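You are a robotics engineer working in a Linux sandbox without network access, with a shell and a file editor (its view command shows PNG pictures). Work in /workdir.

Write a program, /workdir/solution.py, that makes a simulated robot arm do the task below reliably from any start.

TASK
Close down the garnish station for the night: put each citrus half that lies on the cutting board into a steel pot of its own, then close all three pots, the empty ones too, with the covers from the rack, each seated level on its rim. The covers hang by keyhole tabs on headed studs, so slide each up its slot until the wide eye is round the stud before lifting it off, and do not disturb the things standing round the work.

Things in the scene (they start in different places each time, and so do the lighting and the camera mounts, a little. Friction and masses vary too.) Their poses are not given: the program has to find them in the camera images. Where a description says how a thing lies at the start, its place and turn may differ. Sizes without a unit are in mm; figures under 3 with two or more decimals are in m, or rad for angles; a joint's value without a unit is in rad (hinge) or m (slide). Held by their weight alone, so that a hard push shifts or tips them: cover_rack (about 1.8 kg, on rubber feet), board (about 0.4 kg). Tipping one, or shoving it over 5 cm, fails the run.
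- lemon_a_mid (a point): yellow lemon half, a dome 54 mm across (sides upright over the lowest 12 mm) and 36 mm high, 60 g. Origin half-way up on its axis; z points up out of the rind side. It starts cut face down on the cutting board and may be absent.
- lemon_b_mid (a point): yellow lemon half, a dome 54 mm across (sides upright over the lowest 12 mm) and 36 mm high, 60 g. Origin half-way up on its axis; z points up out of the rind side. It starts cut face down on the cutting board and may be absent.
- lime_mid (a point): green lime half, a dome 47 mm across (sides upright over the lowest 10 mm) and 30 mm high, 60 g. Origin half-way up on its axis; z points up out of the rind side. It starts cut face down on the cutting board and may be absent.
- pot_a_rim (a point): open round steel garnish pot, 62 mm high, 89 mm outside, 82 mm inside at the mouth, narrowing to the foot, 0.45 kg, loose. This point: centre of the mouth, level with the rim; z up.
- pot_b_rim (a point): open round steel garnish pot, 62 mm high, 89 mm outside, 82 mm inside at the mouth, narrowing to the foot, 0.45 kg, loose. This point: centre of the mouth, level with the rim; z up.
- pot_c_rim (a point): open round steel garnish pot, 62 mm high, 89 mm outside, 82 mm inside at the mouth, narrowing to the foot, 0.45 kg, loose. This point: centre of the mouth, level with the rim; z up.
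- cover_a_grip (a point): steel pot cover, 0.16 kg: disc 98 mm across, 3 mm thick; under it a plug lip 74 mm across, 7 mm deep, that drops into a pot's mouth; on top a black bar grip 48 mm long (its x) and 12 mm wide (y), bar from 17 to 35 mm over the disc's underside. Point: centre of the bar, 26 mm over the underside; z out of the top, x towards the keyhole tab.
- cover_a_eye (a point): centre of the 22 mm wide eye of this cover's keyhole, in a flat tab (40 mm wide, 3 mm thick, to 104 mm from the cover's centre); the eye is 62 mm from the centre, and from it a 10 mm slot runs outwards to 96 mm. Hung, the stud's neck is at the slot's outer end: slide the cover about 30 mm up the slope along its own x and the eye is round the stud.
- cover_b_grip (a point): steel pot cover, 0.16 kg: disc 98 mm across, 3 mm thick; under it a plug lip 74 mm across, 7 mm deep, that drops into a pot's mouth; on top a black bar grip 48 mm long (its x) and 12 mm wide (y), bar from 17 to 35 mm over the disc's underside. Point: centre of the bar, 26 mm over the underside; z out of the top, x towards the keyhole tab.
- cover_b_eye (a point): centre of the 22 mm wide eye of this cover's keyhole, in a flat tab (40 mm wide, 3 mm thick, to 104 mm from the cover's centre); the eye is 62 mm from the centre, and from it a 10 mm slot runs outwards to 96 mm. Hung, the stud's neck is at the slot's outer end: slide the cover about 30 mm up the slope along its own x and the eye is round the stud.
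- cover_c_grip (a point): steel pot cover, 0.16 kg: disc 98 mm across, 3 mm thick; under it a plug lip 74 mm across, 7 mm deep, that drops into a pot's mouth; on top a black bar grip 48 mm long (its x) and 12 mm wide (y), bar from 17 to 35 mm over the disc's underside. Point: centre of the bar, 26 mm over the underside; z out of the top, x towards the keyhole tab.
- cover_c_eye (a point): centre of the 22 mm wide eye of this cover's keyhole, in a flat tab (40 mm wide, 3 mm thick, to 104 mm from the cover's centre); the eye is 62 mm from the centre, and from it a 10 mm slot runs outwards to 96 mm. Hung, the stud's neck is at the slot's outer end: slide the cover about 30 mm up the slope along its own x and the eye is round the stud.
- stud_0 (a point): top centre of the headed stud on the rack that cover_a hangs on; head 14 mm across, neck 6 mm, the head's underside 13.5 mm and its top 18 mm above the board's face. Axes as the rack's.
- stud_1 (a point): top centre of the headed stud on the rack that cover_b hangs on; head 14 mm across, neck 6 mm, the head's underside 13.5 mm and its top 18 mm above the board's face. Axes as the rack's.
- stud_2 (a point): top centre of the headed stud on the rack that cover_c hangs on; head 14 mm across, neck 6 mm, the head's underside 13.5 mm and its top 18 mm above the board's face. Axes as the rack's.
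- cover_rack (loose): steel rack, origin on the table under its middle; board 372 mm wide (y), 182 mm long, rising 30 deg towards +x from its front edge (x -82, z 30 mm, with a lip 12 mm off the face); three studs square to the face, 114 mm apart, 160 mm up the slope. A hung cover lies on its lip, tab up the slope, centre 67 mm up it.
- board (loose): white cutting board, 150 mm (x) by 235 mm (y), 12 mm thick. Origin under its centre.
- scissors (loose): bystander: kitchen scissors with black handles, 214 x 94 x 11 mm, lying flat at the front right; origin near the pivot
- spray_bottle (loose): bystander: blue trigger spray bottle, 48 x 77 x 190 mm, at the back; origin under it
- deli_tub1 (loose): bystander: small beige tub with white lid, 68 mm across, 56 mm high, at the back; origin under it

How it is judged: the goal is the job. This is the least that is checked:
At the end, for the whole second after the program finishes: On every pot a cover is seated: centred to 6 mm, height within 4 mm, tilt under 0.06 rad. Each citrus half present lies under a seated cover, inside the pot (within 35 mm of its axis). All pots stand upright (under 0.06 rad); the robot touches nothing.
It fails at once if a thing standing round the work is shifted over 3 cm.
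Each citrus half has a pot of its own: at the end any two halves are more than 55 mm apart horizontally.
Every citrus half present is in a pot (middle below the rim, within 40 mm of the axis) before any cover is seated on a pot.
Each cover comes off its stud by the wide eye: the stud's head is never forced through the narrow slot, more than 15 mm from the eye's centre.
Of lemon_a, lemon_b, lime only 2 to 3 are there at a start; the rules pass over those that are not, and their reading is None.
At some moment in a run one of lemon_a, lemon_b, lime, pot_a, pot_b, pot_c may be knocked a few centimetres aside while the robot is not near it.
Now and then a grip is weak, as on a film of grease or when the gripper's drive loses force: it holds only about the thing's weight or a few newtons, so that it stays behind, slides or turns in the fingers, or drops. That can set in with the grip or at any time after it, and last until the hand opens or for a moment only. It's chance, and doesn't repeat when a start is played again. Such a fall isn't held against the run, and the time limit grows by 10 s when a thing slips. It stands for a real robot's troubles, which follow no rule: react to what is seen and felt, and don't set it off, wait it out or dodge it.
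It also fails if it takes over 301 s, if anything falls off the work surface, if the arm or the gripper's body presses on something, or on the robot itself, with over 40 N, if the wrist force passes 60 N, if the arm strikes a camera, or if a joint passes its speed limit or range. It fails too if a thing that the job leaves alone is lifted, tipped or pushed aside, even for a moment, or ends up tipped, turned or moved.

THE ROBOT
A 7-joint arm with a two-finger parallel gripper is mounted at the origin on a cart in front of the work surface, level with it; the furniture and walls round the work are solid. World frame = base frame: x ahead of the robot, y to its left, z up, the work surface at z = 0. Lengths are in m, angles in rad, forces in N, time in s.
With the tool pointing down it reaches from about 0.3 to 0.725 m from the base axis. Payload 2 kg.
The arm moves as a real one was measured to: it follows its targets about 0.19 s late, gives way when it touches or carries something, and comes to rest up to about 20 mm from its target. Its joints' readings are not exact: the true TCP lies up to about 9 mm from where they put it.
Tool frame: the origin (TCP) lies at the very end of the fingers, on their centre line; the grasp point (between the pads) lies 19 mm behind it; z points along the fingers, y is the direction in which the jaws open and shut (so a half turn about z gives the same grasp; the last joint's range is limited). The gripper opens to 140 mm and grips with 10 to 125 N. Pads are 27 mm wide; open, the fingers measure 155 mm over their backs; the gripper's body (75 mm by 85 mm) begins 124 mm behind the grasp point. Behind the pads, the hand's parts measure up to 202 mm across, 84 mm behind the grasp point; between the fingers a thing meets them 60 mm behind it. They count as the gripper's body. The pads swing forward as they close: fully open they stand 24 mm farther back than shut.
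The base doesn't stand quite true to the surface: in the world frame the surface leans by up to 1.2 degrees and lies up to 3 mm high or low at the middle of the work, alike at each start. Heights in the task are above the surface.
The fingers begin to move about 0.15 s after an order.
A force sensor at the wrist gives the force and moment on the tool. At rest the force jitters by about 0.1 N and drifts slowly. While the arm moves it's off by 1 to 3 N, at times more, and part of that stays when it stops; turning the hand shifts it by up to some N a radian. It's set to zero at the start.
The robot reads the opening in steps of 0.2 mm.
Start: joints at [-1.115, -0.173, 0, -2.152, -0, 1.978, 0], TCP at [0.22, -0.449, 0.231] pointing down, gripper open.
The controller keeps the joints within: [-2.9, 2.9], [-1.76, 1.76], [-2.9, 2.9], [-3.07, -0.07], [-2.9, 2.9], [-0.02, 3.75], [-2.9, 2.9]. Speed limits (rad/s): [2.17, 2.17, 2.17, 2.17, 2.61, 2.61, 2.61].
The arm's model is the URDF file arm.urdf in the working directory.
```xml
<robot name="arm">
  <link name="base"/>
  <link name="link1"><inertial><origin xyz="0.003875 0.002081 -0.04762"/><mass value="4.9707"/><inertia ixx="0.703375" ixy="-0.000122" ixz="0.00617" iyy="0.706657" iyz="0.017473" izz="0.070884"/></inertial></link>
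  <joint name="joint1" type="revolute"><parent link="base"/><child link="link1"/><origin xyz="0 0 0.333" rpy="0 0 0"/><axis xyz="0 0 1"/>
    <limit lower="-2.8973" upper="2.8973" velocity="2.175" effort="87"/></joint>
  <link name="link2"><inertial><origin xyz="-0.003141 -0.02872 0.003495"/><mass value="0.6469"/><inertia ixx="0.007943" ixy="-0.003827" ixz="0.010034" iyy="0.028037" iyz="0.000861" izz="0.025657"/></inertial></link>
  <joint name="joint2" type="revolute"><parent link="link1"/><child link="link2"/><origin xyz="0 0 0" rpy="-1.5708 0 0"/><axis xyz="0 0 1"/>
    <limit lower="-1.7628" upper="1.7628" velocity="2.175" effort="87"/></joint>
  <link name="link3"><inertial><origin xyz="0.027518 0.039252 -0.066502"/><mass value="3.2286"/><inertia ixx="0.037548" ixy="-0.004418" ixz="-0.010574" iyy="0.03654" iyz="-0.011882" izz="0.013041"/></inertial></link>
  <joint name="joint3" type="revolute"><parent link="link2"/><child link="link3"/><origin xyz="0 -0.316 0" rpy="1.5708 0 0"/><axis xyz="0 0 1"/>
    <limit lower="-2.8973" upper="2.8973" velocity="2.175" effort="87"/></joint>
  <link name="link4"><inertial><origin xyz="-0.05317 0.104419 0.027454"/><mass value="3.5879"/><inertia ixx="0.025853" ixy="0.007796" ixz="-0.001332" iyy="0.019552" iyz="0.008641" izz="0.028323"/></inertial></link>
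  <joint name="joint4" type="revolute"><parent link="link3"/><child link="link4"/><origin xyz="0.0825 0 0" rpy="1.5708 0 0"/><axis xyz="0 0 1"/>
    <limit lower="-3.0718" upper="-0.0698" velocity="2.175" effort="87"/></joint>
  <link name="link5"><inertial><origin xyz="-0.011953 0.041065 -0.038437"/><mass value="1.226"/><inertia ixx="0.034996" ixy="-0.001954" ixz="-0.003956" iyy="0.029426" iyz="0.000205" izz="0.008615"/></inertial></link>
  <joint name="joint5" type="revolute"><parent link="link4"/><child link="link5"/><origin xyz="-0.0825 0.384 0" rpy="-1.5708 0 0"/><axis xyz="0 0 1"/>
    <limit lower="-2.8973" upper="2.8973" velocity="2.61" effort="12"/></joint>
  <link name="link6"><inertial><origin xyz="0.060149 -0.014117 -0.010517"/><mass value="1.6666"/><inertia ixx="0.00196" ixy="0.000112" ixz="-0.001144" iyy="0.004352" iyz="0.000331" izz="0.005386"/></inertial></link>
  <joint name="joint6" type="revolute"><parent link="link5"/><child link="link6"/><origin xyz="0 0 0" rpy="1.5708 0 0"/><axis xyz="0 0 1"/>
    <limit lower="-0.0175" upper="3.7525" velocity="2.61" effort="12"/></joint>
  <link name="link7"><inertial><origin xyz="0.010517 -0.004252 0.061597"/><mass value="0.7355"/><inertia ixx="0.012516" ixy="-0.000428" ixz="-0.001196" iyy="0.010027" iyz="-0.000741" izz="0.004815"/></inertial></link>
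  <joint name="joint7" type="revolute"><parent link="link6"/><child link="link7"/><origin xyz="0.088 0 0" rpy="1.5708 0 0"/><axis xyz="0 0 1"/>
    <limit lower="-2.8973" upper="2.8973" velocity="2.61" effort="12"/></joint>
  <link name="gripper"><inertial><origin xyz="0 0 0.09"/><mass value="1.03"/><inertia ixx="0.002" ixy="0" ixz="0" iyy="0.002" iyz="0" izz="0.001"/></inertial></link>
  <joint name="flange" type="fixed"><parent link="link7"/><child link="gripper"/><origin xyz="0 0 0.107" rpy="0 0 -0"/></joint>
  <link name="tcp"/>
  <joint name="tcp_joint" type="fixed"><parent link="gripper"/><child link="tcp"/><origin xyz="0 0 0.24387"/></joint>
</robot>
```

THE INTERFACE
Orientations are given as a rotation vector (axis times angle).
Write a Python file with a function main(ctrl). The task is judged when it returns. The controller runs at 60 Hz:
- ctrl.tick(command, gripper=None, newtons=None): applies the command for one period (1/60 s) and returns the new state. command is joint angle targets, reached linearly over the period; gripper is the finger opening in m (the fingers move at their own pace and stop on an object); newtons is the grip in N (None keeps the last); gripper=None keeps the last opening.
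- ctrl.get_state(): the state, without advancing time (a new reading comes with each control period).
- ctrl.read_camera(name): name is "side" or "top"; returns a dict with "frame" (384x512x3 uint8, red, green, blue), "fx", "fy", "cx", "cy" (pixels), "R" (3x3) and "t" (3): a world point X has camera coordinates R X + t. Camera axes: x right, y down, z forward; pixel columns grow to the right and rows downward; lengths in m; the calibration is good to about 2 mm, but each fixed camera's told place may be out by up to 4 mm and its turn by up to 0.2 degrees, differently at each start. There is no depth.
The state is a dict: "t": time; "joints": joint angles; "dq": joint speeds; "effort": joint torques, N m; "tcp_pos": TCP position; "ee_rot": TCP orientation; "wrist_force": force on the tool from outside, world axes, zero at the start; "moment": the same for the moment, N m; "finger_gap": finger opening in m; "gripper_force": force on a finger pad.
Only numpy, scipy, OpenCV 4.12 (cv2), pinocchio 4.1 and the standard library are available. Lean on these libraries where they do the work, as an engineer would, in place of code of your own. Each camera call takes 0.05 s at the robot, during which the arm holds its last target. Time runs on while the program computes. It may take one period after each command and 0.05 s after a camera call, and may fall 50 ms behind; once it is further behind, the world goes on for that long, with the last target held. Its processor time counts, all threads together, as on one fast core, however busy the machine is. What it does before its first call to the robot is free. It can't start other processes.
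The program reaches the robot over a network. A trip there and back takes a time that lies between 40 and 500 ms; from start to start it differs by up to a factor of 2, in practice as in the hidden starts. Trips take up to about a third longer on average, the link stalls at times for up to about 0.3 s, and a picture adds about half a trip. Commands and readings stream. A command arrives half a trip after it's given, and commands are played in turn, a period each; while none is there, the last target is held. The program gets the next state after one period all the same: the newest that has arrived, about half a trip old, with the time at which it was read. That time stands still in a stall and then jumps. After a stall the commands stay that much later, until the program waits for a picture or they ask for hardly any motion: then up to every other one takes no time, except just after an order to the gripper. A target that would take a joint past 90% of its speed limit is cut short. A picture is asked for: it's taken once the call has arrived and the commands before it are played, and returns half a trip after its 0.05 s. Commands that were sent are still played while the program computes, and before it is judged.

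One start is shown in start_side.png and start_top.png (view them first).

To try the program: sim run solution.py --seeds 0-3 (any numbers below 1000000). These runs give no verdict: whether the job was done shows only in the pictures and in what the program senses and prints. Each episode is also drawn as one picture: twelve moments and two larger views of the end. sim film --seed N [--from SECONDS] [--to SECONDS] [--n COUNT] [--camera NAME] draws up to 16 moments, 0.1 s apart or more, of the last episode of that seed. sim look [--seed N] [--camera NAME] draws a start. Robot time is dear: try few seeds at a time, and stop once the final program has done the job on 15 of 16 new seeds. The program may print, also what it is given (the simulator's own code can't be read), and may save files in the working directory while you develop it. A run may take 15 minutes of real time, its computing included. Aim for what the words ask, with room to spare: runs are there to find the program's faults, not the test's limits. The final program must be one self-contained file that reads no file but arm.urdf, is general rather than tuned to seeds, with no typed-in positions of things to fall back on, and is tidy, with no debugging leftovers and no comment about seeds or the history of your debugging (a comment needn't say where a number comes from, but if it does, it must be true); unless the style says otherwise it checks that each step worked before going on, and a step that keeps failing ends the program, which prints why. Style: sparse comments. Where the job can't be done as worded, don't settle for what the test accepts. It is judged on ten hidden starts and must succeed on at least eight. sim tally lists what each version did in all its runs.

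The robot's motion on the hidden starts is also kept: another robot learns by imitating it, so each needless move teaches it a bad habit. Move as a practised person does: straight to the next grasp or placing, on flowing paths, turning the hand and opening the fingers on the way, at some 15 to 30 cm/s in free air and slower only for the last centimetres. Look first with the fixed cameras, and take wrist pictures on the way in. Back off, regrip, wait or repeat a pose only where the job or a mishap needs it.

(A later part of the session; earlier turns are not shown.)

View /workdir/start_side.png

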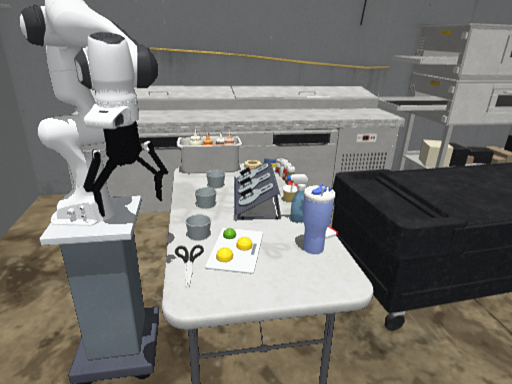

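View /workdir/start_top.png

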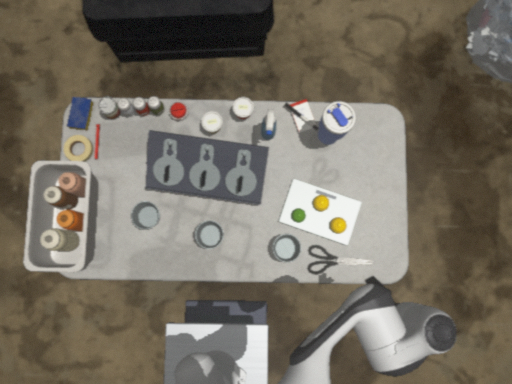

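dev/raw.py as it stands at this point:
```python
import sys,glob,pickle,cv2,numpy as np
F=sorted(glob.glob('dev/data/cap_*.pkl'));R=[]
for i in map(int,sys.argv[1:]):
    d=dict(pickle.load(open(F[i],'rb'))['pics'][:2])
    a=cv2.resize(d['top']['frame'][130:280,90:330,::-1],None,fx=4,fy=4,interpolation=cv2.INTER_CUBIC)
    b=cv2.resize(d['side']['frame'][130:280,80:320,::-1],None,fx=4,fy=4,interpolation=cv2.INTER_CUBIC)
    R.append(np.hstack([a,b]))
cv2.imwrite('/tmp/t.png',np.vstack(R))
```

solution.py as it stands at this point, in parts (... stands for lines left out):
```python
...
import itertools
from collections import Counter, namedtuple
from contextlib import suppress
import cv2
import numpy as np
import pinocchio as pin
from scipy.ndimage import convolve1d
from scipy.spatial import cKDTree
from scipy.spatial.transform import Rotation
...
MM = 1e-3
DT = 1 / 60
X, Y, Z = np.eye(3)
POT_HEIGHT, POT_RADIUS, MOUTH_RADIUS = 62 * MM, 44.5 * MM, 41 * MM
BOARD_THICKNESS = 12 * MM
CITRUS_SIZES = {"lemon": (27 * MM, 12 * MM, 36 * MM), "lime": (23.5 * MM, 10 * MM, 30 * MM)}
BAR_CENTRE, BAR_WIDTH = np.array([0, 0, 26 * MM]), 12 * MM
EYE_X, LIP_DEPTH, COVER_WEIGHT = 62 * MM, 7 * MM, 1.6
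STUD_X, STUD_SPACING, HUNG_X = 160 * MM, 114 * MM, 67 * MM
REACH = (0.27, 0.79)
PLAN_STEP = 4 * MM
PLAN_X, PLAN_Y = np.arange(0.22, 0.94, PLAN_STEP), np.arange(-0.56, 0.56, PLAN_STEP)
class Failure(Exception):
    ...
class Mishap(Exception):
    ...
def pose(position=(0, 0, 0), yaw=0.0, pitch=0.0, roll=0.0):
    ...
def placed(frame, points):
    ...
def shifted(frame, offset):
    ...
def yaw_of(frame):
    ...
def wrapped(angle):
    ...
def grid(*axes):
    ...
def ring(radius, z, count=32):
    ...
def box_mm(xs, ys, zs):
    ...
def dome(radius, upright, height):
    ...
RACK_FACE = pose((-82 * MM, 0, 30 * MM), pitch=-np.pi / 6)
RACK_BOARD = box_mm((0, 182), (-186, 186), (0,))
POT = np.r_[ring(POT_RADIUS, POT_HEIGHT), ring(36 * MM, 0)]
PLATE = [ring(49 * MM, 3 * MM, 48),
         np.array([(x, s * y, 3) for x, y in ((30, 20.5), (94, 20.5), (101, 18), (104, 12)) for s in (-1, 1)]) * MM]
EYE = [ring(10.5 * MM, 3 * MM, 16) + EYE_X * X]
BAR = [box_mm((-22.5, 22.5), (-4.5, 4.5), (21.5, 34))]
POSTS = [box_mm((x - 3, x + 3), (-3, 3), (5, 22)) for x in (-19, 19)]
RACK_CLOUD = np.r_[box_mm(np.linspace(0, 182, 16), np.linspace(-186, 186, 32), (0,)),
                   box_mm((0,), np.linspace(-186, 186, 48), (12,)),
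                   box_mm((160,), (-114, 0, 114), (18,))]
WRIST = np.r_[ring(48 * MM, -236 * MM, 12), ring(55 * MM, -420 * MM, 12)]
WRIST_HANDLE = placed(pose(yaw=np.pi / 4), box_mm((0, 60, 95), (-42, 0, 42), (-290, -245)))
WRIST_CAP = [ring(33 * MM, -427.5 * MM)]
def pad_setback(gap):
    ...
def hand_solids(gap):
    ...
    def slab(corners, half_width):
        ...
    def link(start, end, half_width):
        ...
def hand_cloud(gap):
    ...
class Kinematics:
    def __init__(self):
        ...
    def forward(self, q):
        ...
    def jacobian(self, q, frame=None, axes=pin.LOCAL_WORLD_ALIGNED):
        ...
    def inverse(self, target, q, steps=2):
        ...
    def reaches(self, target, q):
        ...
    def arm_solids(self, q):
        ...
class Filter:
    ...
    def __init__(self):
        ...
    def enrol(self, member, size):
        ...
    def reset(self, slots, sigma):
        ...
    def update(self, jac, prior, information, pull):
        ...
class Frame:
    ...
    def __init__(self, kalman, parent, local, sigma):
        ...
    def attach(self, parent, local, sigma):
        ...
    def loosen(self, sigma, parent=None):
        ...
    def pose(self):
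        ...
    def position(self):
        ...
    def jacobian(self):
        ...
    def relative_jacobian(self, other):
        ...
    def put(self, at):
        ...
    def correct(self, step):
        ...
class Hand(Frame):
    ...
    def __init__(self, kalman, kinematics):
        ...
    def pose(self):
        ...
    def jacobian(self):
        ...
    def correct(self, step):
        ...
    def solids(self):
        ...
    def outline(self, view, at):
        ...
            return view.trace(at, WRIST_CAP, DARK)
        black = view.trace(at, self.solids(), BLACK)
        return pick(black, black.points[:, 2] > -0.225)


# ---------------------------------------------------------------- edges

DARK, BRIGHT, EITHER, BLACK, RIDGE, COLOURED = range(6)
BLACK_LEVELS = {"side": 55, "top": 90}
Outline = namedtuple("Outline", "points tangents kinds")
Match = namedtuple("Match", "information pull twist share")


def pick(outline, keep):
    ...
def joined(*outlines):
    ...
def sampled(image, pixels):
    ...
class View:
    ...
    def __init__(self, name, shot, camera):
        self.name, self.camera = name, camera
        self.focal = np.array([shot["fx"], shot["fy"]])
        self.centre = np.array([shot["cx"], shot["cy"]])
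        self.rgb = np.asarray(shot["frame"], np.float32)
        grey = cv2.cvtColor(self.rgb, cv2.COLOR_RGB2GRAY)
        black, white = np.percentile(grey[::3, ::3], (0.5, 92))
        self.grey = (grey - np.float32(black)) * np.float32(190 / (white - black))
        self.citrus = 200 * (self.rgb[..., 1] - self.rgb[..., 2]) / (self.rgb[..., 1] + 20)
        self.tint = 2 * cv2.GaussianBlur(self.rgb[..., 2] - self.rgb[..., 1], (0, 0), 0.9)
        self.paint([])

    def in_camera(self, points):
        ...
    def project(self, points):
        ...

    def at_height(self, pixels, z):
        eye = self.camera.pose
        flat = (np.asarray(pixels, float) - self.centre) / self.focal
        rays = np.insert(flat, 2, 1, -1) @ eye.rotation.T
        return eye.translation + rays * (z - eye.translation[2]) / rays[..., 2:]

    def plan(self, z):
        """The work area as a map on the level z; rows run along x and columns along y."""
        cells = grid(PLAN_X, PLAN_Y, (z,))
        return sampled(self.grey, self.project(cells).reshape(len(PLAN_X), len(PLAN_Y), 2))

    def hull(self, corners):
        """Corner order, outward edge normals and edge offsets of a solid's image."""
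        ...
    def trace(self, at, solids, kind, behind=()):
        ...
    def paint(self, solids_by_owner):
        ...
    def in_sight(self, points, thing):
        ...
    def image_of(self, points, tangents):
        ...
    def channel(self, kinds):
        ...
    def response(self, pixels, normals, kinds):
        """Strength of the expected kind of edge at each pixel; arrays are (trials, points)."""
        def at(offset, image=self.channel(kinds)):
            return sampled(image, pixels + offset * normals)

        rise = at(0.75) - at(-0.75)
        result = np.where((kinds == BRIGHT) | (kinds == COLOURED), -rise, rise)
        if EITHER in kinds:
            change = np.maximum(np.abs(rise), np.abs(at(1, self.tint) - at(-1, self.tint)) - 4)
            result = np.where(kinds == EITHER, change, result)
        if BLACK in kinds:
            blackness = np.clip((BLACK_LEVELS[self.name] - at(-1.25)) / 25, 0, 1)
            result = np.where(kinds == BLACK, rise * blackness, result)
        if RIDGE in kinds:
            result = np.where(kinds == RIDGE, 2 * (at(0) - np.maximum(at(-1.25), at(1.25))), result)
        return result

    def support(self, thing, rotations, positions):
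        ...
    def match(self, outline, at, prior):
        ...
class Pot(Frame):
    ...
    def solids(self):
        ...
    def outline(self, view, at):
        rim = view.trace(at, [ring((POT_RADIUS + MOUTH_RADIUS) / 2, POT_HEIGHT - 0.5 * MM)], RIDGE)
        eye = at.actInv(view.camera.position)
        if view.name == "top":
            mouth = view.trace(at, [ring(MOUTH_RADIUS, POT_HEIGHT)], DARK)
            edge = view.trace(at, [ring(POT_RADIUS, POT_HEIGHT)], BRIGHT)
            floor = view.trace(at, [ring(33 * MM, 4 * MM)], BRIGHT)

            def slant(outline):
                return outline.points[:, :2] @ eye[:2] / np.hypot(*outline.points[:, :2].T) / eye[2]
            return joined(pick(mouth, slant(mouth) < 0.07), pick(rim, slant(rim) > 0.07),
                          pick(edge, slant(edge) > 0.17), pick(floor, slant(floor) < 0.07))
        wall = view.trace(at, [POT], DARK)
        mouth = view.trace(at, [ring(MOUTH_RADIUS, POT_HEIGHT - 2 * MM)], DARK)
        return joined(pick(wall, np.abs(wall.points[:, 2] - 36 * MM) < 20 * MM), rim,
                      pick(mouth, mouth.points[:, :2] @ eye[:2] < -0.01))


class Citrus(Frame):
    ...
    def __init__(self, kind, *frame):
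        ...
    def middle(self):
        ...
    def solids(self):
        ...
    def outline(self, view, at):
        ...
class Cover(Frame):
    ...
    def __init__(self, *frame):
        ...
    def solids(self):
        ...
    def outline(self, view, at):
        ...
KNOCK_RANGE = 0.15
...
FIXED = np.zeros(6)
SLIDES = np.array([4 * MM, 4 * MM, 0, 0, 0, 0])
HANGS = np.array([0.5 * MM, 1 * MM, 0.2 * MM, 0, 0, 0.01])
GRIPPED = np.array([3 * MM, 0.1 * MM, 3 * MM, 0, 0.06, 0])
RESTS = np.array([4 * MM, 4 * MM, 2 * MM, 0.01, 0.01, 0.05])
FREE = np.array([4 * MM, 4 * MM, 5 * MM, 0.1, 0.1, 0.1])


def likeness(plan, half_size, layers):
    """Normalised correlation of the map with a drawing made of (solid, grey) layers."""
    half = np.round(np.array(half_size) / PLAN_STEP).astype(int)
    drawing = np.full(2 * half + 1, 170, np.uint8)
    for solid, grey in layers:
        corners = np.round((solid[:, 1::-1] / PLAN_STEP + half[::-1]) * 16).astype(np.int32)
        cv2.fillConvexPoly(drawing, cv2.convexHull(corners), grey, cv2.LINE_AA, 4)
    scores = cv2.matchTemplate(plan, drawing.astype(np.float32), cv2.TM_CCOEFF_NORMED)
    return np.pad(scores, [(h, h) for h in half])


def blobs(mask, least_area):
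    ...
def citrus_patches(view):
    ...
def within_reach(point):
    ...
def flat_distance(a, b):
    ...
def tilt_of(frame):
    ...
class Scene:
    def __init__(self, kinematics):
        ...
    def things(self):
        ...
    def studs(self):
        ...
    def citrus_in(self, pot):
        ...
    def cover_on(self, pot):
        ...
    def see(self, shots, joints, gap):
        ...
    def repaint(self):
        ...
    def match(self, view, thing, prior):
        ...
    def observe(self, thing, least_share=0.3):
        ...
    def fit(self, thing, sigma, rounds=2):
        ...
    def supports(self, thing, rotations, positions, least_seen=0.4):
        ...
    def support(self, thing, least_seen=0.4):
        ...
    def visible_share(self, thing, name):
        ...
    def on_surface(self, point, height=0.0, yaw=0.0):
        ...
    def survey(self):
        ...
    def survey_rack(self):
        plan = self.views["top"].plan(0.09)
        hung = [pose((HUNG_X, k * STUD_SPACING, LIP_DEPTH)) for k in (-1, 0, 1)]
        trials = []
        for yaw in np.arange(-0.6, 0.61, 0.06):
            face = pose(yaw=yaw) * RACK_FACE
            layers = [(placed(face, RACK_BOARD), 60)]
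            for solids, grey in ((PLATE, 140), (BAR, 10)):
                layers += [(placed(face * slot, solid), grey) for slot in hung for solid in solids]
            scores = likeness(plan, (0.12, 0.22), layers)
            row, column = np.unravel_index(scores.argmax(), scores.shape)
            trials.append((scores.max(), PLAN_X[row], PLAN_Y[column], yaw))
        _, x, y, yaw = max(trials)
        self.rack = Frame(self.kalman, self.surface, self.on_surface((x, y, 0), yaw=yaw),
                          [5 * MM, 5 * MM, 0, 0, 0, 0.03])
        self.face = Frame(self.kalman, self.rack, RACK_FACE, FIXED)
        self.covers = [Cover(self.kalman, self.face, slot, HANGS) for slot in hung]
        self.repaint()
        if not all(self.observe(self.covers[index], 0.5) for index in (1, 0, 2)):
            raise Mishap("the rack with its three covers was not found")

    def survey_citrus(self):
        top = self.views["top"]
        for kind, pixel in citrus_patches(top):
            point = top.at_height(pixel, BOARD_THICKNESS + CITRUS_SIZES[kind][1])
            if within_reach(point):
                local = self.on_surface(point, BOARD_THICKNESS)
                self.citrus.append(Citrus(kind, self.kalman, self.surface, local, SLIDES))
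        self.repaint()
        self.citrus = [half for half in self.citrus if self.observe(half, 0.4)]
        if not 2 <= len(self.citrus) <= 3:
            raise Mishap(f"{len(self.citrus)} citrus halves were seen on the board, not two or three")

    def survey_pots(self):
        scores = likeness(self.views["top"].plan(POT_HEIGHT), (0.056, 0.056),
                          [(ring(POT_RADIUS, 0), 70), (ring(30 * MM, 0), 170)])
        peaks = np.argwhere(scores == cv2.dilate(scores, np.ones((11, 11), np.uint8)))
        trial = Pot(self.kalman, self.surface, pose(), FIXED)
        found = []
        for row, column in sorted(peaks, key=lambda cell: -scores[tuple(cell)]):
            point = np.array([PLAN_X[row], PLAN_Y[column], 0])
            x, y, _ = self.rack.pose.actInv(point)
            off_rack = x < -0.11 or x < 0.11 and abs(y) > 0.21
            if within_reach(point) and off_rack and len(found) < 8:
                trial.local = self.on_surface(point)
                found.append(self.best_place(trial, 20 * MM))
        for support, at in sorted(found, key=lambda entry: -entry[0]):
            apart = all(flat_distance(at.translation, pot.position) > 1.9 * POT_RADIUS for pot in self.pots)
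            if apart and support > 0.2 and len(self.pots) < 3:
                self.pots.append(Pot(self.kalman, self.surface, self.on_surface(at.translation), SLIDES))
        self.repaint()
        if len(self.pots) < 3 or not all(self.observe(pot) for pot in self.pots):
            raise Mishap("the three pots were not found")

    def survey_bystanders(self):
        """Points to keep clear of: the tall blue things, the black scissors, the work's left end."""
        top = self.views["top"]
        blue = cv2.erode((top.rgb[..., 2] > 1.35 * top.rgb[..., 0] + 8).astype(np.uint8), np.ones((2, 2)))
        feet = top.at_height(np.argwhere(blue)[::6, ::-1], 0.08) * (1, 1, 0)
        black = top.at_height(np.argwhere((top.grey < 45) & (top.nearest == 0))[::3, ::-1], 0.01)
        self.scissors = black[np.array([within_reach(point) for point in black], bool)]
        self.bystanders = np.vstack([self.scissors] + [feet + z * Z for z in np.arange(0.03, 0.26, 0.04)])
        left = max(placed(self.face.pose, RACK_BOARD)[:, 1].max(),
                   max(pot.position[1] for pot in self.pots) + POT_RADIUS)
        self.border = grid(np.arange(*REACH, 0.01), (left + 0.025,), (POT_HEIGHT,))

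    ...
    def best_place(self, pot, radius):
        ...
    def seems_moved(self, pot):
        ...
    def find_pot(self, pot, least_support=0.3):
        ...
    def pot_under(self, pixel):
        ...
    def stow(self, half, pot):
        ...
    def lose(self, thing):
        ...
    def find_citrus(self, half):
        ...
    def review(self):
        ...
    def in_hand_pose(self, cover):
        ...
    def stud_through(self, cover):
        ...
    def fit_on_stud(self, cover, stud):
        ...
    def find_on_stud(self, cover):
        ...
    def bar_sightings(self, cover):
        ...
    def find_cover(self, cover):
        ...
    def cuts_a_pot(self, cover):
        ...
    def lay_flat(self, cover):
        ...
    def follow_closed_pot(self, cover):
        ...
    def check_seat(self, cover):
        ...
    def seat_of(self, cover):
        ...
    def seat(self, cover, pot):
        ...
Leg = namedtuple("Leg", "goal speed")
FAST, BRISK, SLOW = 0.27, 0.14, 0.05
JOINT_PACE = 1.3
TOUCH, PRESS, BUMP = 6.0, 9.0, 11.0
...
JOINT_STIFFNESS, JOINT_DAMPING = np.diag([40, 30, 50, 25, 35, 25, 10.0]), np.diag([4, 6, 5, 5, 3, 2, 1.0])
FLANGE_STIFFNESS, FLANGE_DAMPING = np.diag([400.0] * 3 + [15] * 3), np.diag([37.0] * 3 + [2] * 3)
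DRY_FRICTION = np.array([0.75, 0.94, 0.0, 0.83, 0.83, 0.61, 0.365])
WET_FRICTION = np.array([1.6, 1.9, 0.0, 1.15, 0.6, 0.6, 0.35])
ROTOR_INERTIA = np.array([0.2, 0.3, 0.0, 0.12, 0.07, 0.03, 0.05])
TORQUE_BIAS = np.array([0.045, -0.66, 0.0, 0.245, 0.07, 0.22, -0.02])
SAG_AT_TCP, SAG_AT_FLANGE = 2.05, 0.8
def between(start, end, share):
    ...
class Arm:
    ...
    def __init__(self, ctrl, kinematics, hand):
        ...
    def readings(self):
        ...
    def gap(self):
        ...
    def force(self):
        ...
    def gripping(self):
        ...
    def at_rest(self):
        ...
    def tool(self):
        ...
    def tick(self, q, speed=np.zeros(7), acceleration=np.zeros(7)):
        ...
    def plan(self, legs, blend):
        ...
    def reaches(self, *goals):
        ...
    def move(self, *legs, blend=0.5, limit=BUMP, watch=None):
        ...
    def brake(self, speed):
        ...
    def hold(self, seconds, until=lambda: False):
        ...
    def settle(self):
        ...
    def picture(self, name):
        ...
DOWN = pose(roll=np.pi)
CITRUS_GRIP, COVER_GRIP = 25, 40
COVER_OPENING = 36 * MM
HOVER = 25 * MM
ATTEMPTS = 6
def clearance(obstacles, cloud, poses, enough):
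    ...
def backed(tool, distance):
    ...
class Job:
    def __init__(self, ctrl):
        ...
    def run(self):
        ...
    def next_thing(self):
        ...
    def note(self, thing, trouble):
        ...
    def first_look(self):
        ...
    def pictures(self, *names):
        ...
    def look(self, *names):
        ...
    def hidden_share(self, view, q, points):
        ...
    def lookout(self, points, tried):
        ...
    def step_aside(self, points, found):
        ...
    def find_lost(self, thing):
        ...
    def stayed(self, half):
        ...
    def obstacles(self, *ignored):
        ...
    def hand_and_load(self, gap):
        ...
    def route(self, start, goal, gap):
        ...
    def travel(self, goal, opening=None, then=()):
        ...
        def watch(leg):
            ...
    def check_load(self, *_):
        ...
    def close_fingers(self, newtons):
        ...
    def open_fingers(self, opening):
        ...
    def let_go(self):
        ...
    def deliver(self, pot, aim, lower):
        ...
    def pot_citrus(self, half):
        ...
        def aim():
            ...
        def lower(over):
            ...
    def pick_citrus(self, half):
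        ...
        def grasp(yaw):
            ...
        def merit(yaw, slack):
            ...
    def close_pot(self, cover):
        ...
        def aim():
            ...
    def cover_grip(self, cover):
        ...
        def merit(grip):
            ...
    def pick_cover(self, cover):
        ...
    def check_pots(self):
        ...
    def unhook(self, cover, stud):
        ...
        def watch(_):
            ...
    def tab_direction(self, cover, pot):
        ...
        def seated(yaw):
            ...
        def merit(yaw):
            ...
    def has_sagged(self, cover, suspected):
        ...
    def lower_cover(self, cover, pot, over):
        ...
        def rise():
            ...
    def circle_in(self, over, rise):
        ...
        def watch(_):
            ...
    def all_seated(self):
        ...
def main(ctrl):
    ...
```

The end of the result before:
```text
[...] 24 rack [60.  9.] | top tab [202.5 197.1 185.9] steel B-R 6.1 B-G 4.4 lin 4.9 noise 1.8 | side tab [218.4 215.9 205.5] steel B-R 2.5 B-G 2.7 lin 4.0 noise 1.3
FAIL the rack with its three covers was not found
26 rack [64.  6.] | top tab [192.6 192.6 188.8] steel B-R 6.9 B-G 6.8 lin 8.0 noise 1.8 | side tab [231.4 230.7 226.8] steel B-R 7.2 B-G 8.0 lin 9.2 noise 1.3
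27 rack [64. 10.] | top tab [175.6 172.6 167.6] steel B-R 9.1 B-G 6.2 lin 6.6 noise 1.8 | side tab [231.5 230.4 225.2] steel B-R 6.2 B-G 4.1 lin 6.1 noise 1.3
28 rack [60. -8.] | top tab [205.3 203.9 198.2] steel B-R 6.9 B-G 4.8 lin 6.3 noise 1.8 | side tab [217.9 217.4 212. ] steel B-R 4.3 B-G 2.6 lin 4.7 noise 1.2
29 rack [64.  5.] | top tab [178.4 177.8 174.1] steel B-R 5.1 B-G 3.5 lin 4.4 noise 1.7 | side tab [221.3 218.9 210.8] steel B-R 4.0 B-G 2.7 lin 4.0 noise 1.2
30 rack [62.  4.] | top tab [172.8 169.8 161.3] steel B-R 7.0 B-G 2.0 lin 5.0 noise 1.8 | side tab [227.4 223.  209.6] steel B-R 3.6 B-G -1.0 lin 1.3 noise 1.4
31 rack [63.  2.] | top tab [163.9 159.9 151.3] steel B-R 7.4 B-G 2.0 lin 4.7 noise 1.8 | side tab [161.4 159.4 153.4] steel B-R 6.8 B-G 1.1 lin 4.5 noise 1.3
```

```bash
cd /workdir && cp solution.py dev/sol_before_tint.py && cat dev/ev.py && ls dev/snap | sed 's/_[0-9].*//' | sort | uniq -c && cat > /tmp/e.py <<'E'
exec(open('/workdir/dev/ed.py').read())
rep("DARK, BRIGHT, EITHER, BLACK, RIDGE, COLOURED = range(6)","DARK, BRIGHT, EITHER, BLACK, RIDGE, COLOURED, BLUISH, DARK_OR_BLUISH = range(8)")
rep("""        self.tint = 2 * cv2.GaussianBlur(self.rgb[..., 2] - self.rgb[..., 1], (0, 0), 0.9)
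""","""        # Steel is a little bluer than the table, in shadow as in light.
        table = np.median(self.plan(self.rgb, 0)[20:90:3, 60:-60:3], (0, 1))
        blueness = cv2.GaussianBlur(self.rgb @ np.float32((-0.65, -0.35, 1) * table[2] / table), (0, 0), 1.1)
        self.tint = 1000 * blueness / (cv2.GaussianBlur(grey, (0, 0), 2.5) + 40)
""")
rep("""    def plan(self, z):
        \"\"\"The work area as a map""","""    def plan(self, image, z):
        \"\"\"The work area as a map""")
rep("return sampled(self.grey, self.project(cells)","return sampled(image, self.project(cells)")
rep("""        if EITHER in kinds:
            change = np.maximum(np.abs(rise), np.abs(at(1, self.tint) - at(-1, self.tint)) - 4)
            result = np.where(kinds == EITHER, change, result)
""","""        if np.isin(kinds, (EITHER, BLUISH, DARK_OR_BLUISH)).any():
            bluer = at(-1, self.tint) - at(1, self.tint)
            result = np.select([kinds == EITHER, kinds == BLUISH, kinds == DARK_OR_BLUISH],
                               [np.maximum(np.abs(rise), np.abs(bluer) / 2 - 4), bluer, np.maximum(rise, bluer)], result)
""")
rep("""            return joined(pick(mouth, slant(mouth) < 0.07), pick(rim, slant(rim) > 0.07),
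                          pick(edge, slant(edge) > 0.17), pick(floor, slant(floor) < 0.07))
        wall = view.trace(at, [POT], DARK)""","""            return joined(view.trace(at, [POT], BLUISH), pick(mouth, slant(mouth) < 0.07),
                          pick(rim, slant(rim) > 0.07), pick(edge, slant(edge) > 0.17), pick(floor, slant(floor) < 0.07))
        wall = view.trace(at, [POT], DARK_OR_BLUISH)""")
rep("""        plan = self.views["top"].plan(0.09)
""","""        top = self.views["top"]
        shade = np.log(np.maximum(top.plan(top.grey, 0.09), 0) + 25)
        detail, tint = shade - cv2.GaussianBlur(shade, (0, 0), 4), top.plan(np.clip(top.tint, 0, 50), 0.09)
""")
rep("""            scores = likeness(plan, (0.12, 0.22), layers)
""","""            scores = likeness(detail, (0.12, 0.22), layers, 4) - likeness(tint, (0.12, 0.22), layers[:1]) / 2
            if hasattr(self,'dbg'): self.dbg.append(scores)
""")
rep("def likeness(plan, half_size, layers):","def likeness(plan, half_size, layers, high_pass=None):")
rep("""    scores = cv2.matchTemplate(plan, drawing.astype(np.float32), cv2.TM_CCOEFF_NORMED)""","""    drawing = drawing.astype(np.float32)
    if high_pass:
        drawing -= cv2.GaussianBlur(drawing, (0, 0), high_pass)
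    scores = cv2.matchTemplate(plan, drawing, cv2.TM_CCOEFF_NORMED)""")
rep("""        scores = likeness(self.views["top"].plan(POT_HEIGHT), (0.056, 0.056),
                          [(ring(POT_RADIUS, 0), 70), (ring(30 * MM, 0), 170)])
""","""        top = self.views["top"]
        scores = (likeness(top.plan(top.tint, POT_HEIGHT), (0.056, 0.056), [(ring(POT_RADIUS, 0), 255)])
                  + likeness(top.plan(top.grey, POT_HEIGHT), (0.056, 0.056),
                             [(ring(POT_RADIUS, 0), 70), (ring(30 * MM, 0), 170)]) / 2)
""")
save()
E
python /tmp/e.py && cat > dev/ch3.py <<'E'
import sys,glob,pickle,time;sys.path.insert(0,'/workdir')
from solution import *
np.set_printoptions(precision=2,suppress=True,linewidth=220)
full=Pot.outline
for i,f in enumerate(sorted(glob.glob('dev/data/cap_*.pkl'))):
    d=pickle.load(open(f,'rb'));sc=Scene(Kinematics());sc.dbg=[];t0=time.process_time()
    try:
        sc.see(dict(d['pics'][:2]),d['s']['joints'],d['s']['finger_gap']);sc.survey()
    except Mishap as e: print('FAIL',e);continue
    t0=time.process_time()-t0
    S=np.max(sc.dbg,0);r,c=np.unravel_index(S.argmax(),S.shape);S2=S.copy();S2[max(r-8,0):r+8,max(c-8,0):c+8]=0
    out=f'{i:2d} {t0:.2f} rack {S.max():.2f} {S2.max():.2f} hand {[round(sc.match(v,sc.hand,np.eye(6)*1e-7).share,2).item() if sc.match(v,sc.hand,np.eye(6)*1e-7) else None for v in sc.views.values()]}'
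    V=sc.views
    for p in sc.pots:
        l=p.local;res=[]
        sc.views={'top':V['top']}
        for m in (0,1):
            Pot.outline=lambda s,v,a:(lambda o:pick(o,(o.kinds==BLUISH)==(m==0)))(full(s,v,a))
            p.local=l;s=sc.fit(p,SLIDES);res+=[s,*(p.local.translation-l.translation)[:2]*1e3]
        Pot.outline=full;p.local=l;sc.views={'side':V['side']}
        out+=' | t %.2f %4.1f %4.1f g %.2f %4.1f %4.1f s %.2f'%(*res,sc.support(p))
    print(out)
E
python dev/ch3.py
```

```text
from show import *
for f in sorted(glob.glob('dev/snap/%s*'%sys.argv[1])):
    sc,t=load(f);k=f.split('/')[-1];t0=time.process_time();print(k,end=' ')
    name=k[:-17]
    if name=='in_hand_pose' and len(sys.argv)>2:
        true=t.local
        for dx,dz,p in ((0,0,.4),(-.01,-.005,.0),(-.003,-.003,.7)):
            slip=pose(BAR_CENTRE+[dx,0,dz],pitch=p)*pose(-BAR_CENTRE);t.local=true*slip.inverse();sc.repaint()
            fo,g=sc.in_hand_pose(t);print('      err',pin.log6(true.actInv(fo)).vector[[0,2,4]]*1e3)
        continue
    r=getattr(sc,name)(t);print('      ->',r if name!='in_hand_pose' else '',round(time.process_time()-t0,2))
    if name in('find_cover','find_citrus') and r:
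        T=globals().setdefault('T',[]);T+=[tile(sc,t,n,k[-16:-4]) for n in sc.views]
if 'T' in globals(): sheet(T)
     18 check_seat
      3 find_citrus
     10 find_cover
      9 find_pot
     19 in_hand_pose
     40 seems_moved
Traceback (most recent call last):
  File "/workdir/dev/ch3.py", line 8, in <module>
    sc.see(dict(d['pics'][:2]),d['s']['joints'],d['s']['finger_gap']);sc.survey()
    ~~~~~~^^^^^^^^^^^^^^^^^^^^^^^^^^^^^^^^^^^^^^^^^^^^^^^^^^^^^^^^^^^
  File "/workdir/solution.py", line 618, in see
    self.views[name] = View(name, shot, self.cameras[name])
                       ~~~~^^^^^^^^^^^^^^^^^^^^^^^^^^^^^^^^
  File "/workdir/solution.py", line 312, in __init__
    blueness = cv2.GaussianBlur(self.rgb @ np.float32((-0.65, -0.35, 1) * table[2] / table), (0, 0), 1.1)
                                                      ~~~~~~~~~~~~~~~~~~^~~~~~~~~~
TypeError: can't multiply sequence by non-int of type 'numpy.float32'
```

```bash
cd /workdir && sed -i 's|np.float32((-0.65, -0.35, 1) \* table\[2\] / table)|np.float32(table[2] / table * (-0.65, -0.35, 1))|' solution.py && python dev/ch3.py
```

```text
 0 0.34 rack 0.90 0.58 hand [0.7699999809265137, 0.7900000214576721] | t 0.55 -0.2 -0.7 g 0.78  0.0  0.2 s 0.53 | t 0.62 -0.3 -0.5 g 0.68  0.2  0.2 s 0.42 | t 0.60  0.3 -0.2 g 0.68  0.0 -0.0 s 0.41
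 1 0.19 rack 0.93 0.58 hand [0.7300000190734863, 0.800000011920929] | t 0.75 -0.2  0.2 g 0.88  0.1 -0.2 s 0.40 | t 0.84 -0.1  0.0 g 0.74  0.1 -0.4 s 0.45 | t 0.82 -0.3  0.2 g 0.66  0.2 -0.1 s 0.27
 2 0.19 rack 0.99 0.69 hand [0.7300000190734863, 0.7699999809265137] | t 0.73 -0.2 -0.8 g 0.89 -0.1  0.2 s 0.58 | t 0.78 -0.2  0.3 g 0.76  0.3 -0.2 s 0.46 | t 0.76  0.0 -0.1 g 0.77  0.0 -0.1 s 0.49
 3 0.19 rack 0.99 0.62 hand [0.7799999713897705, 0.7799999713897705] | t 0.64  0.1 -0.2 g 0.77 -0.2 -0.1 s 0.58 | t 0.57  0.2  0.5 g 0.88 -0.3 -0.3 s 0.42 | t 0.65  0.2  0.3 g 0.74 -0.2 -0.3 s 0.51
 4 0.19 rack 0.93 0.57 hand [0.6399999856948853, 0.7900000214576721] | t 0.88  0.4 -0.4 g 0.88 -0.3  0.2 s 0.63 | t 0.91  0.6  0.7 g 0.78 -0.2 -0.4 s 0.44 | t 0.91  0.9  0.0 g 0.69 -0.5 -0.6 s 0.47
 5 0.19 rack 0.99 0.61 hand [0.699999988079071, 0.800000011920929] | t 0.81 -0.2 -0.3 g 0.90 -0.1  0.1 s 0.59 | t 0.87  0.2  0.2 g 0.85 -0.1 -0.3 s 0.46 | t 0.84  0.2 -0.2 g 0.76  0.2 -0.0 s 0.43
 6 0.19 rack 0.97 0.61 hand [0.7300000190734863, 0.7900000214576721] | t 0.56 -0.6  0.3 g 0.85 -0.1 -0.2 s 0.46 | t 0.58 -0.4 -0.0 g 0.74  0.0 -0.0 s 0.45 | t 0.62  0.9  1.5 g 0.72 -0.1 -0.4 s 0.35
 7 0.19 rack 0.95 0.57 hand [0.6899999976158142, 0.75] | t 0.49  0.1 -0.1 g 0.95 -0.1 -0.3 s 0.51 | t 0.37 -0.3  0.5 g 0.97  0.2  0.0 s 0.56 | t 0.45 -0.1  0.3 g 0.75  0.1 -0.2 s 0.44
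 8 0.19 rack 0.98 0.62 hand [0.7599999904632568, 0.800000011920929] | t 0.67 -1.3 -0.3 g 0.76  0.3  0.1 s 0.60 | t 0.79 -0.3  0.0 g 0.65  0.1 -0.4 s 0.54 | t 0.78 -0.6 -0.1 g 0.62  0.3 -0.1 s 0.43
 9 0.19 rack 0.94 0.58 hand [0.699999988079071, 0.7799999713897705] | t 0.53  0.3  0.5 g 0.90 -0.1 -0.2 s 0.58 | t 0.64  0.3  0.4 g 0.73 -0.3 -0.6 s 0.43 | t 0.62 -0.1  0.8 g 0.67  0.1 -0.7 s 0.24
10 0.19 rack 0.94 0.59 hand [0.7200000286102295, 0.7699999809265137] | t 0.25  0.7 -1.0 g 0.83  0.0 -0.1 s 0.55 | t 0.29  0.3 -0.7 g 0.77  0.1  0.0 s 0.62 | t 0.29  1.5  1.3 g 0.75  0.0 -0.2 s 0.52
11 0.19 rack 0.93 0.61 hand [0.7200000286102295, 0.7599999904632568] | t 0.45 -0.8 -0.1 g 0.91 -0.0 -0.0 s 0.49 | t 0.49 -0.5  0.9 g 0.75  0.0 -0.3 s 0.45 | t 0.47 -0.2  1.6 g 0.71  0.1 -0.7 s 0.36
12 0.20 rack 0.96 0.61 hand [0.7599999904632568, 0.800000011920929] | t 0.72 -0.6  0.6 g 0.87  0.2 -0.4 s 0.38 | t 0.74 -0.5  0.2 g 0.72  0.2 -0.3 s 0.46 | t 0.77 -0.8 -0.2 g 0.71  0.4 -0.1 s 0.28
13 0.19 rack 0.94 0.59 hand [0.7699999809265137, 0.7300000190734863] | t 0.80  0.2 -0.1 g 0.68 -0.1 -0.2 s 0.35 | t 0.85  0.4 -0.1 g 0.58 -0.4  0.0 s 0.35 | t 0.86  0.3 -0.2 g 0.47 -0.1  0.1 s 0.25
14 0.19 rack 0.95 0.63 hand [0.6800000071525574, 0.7799999713897705] | t 0.49  0.4 -0.7 g 0.93 -0.2  0.1 s 0.66 | t 0.52  0.6  0.1 g 0.82 -0.1 -0.1 s 0.44 | t 0.49  0.3 -0.7 g 0.76  0.0 -0.1 s 0.46
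15 0.19 rack 1.02 0.64 hand [0.7799999713897705, 0.8100000023841858] | t 0.85 -0.5 -0.1 g 0.94 -0.0 -0.0 s 0.53 | t 0.89 -0.2  0.1 g 0.73  0.4 -0.2 s 0.54 | t 0.89 -0.2  0.1 g 0.78 -0.0 -0.5 s 0.47
16 0.19 rack 0.93 0.61 hand [0.7799999713897705, 0.800000011920929] | t 0.65 -0.4 -1.0 g 0.90 -0.0  0.3 s 0.59 | t 0.74  0.4 -0.0 g 0.74 -0.4 -0.3 s 0.52 | t 0.74 -0.2  0.3 g 0.77  0.2 -0.2 s 0.42
17 0.19 rack 0.97 0.59 hand [0.7200000286102295, 0.7699999809265137] | t 0.80 -0.2 -0.1 g 0.98  0.0  0.1 s 0.57 | t 0.87  0.0 -0.5 g 0.92 -0.2 -0.1 s 0.57 | t 0.90  0.1 -0.1 g 0.77  0.2 -0.1 s 0.47
18 0.19 rack 0.99 0.60 hand [0.8399999737739563, 0.7699999809265137] | t 0.79 -0.4 -0.0 g 0.71  0.2  0.1 s 0.30 | t 0.80  0.3 -0.1 g 0.65  0.0 -0.1 s 0.34 | t 0.76 -0.6 -0.3 g 0.50  0.3 -0.0 s 0.53
19 0.19 rack 0.93 0.61 hand [0.75, 0.7799999713897705] | t 0.79  0.8  0.1 g 0.68 -0.5 -0.4 s 0.38 | t 0.78  0.3  0.4 g 0.60 -0.2 -0.2 s 0.30 | t 0.80  0.4 -0.3 g 0.19 -13.1 -7.4 s 0.27
20 0.19 rack 1.01 0.67 hand [0.7400000095367432, 0.7799999713897705] | t 0.61  0.1 -0.7 g 0.78  0.0  0.2 s 0.59 | t 0.65  0.2  1.1 g 0.66 -0.3 -1.3 s 0.40 | t 0.66  0.1 -0.4 g 0.68  0.0  0.2 s 0.37
21 0.20 rack 1.03 0.63 hand [0.699999988079071, 0.7900000214576721] | t 0.54  0.3  0.0 g 0.99 -0.1 -0.1 s 0.57 | t 0.50  0.3 -0.7 g 0.90 -0.0  0.2 s 0.60 | t 0.67 -0.1  0.1 g 0.75  0.4 -0.3 s 0.46
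22 0.20 rack 0.99 0.55 hand [0.6700000166893005, 0.7900000214576721] | t 0.65 -0.0 -0.4 g 0.91 -0.1  0.1 s 0.54 | t 0.80 -0.3  0.2 g 0.75  0.2 -0.2 s 0.49 | t 0.73 -0.1  0.1 g 0.76 -0.1 -0.4 s 0.54
23 0.20 rack 0.93 0.60 hand [0.7200000286102295, 0.800000011920929] | t 0.61 -0.2 -0.3 g 0.95 -0.1 -0.1 s 0.66 | t 0.73  0.7  0.3 g 0.77 -0.1 -0.3 s 0.46 | t 0.71  0.2  0.7 g 0.75  0.1 -0.6 s 0.46
24 0.20 rack 0.98 0.60 hand [0.7099999785423279, 0.7699999809265137] | t 0.62 -0.0  0.6 g 0.87 -0.1 -0.5 s 0.48 | t 0.59  0.0 -2.1 g 0.88 -0.2  0.3 s 0.54 | t 0.63 -0.5  0.0 g 0.71  0.3 -0.2 s 0.35
25 0.19 rack 0.94 0.60 hand [0.7799999713897705, 0.7799999713897705] | t 0.65  0.7 -0.5 g 0.83 -0.2 -0.0 s 0.29 | t 0.71 -0.1 -0.1 g 0.62  0.5  0.2 s 0.30 | t 0.76  0.6  0.7 g 0.54 -0.7 -0.9 s 0.19
26 0.19 rack 0.96 0.60 hand [0.75, 0.8100000023841858] | t 0.70 -0.4  0.2 g 0.84  0.1 -0.1 s 0.64 | t 0.68 -0.4 -0.7 g 0.86 -0.0 -0.0 s 0.63 | t 0.67 -0.4 -1.0 g 0.75  0.2  0.2 s 0.53
27 0.19 rack 0.98 0.61 hand [0.7400000095367432, 0.75] | t 0.72  0.3 -0.3 g 0.87 -0.3  0.3 s 0.55 | t 0.74  0.5 -0.4 g 0.84 -0.3  0.1 s 0.48 | t 0.78  0.4  0.0 g 0.75 -0.2 -0.3 s 0.49
28 0.19 rack 1.01 0.65 hand [0.699999988079071, 0.7699999809265137] | t 0.52 -0.2  0.3 g 0.93 -0.0 -0.2 s 0.50 | t 0.62 -0.0  0.2 g 0.88 -0.1 -0.3 s 0.39 | t 0.63 -0.5 -0.4 g 0.75  0.2  0.1 s 0.35
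29 0.19 rack 0.93 0.62 hand [0.7599999904632568, 0.7900000214576721] | t 0.44  0.7 -0.6 g 0.71 -0.5  0.3 s 0.48 | t 0.55  0.3  0.1 g 0.64 -0.2 -0.1 s 0.46 | t 0.47  0.5 -0.4 g 0.63 -0.0  0.1 s 0.35
30 0.19 rack 0.95 0.60 hand [0.7300000190734863, 0.7699999809265137] | t 0.49  0.3 -1.1 g 0.86 -0.1  0.1 s 0.68 | t 0.66  0.2  0.7 g 0.76  0.1 -0.4 s 0.48 | t 0.59  0.4  0.5 g 0.74 -0.2 -0.4 s 0.58
31 0.19 rack 1.00 0.63 hand [0.7200000286102295, 0.7599999904632568] | t 0.66  0.1 -0.4 g 0.63 -0.1  0.1 s 0.47 | t 0.62 -0.1 -0.1 g 0.49  0.2  0.0 s 0.63 | t 0.68  0.6  0.5 g 0.53 -0.4 -0.5 s 0.33
```

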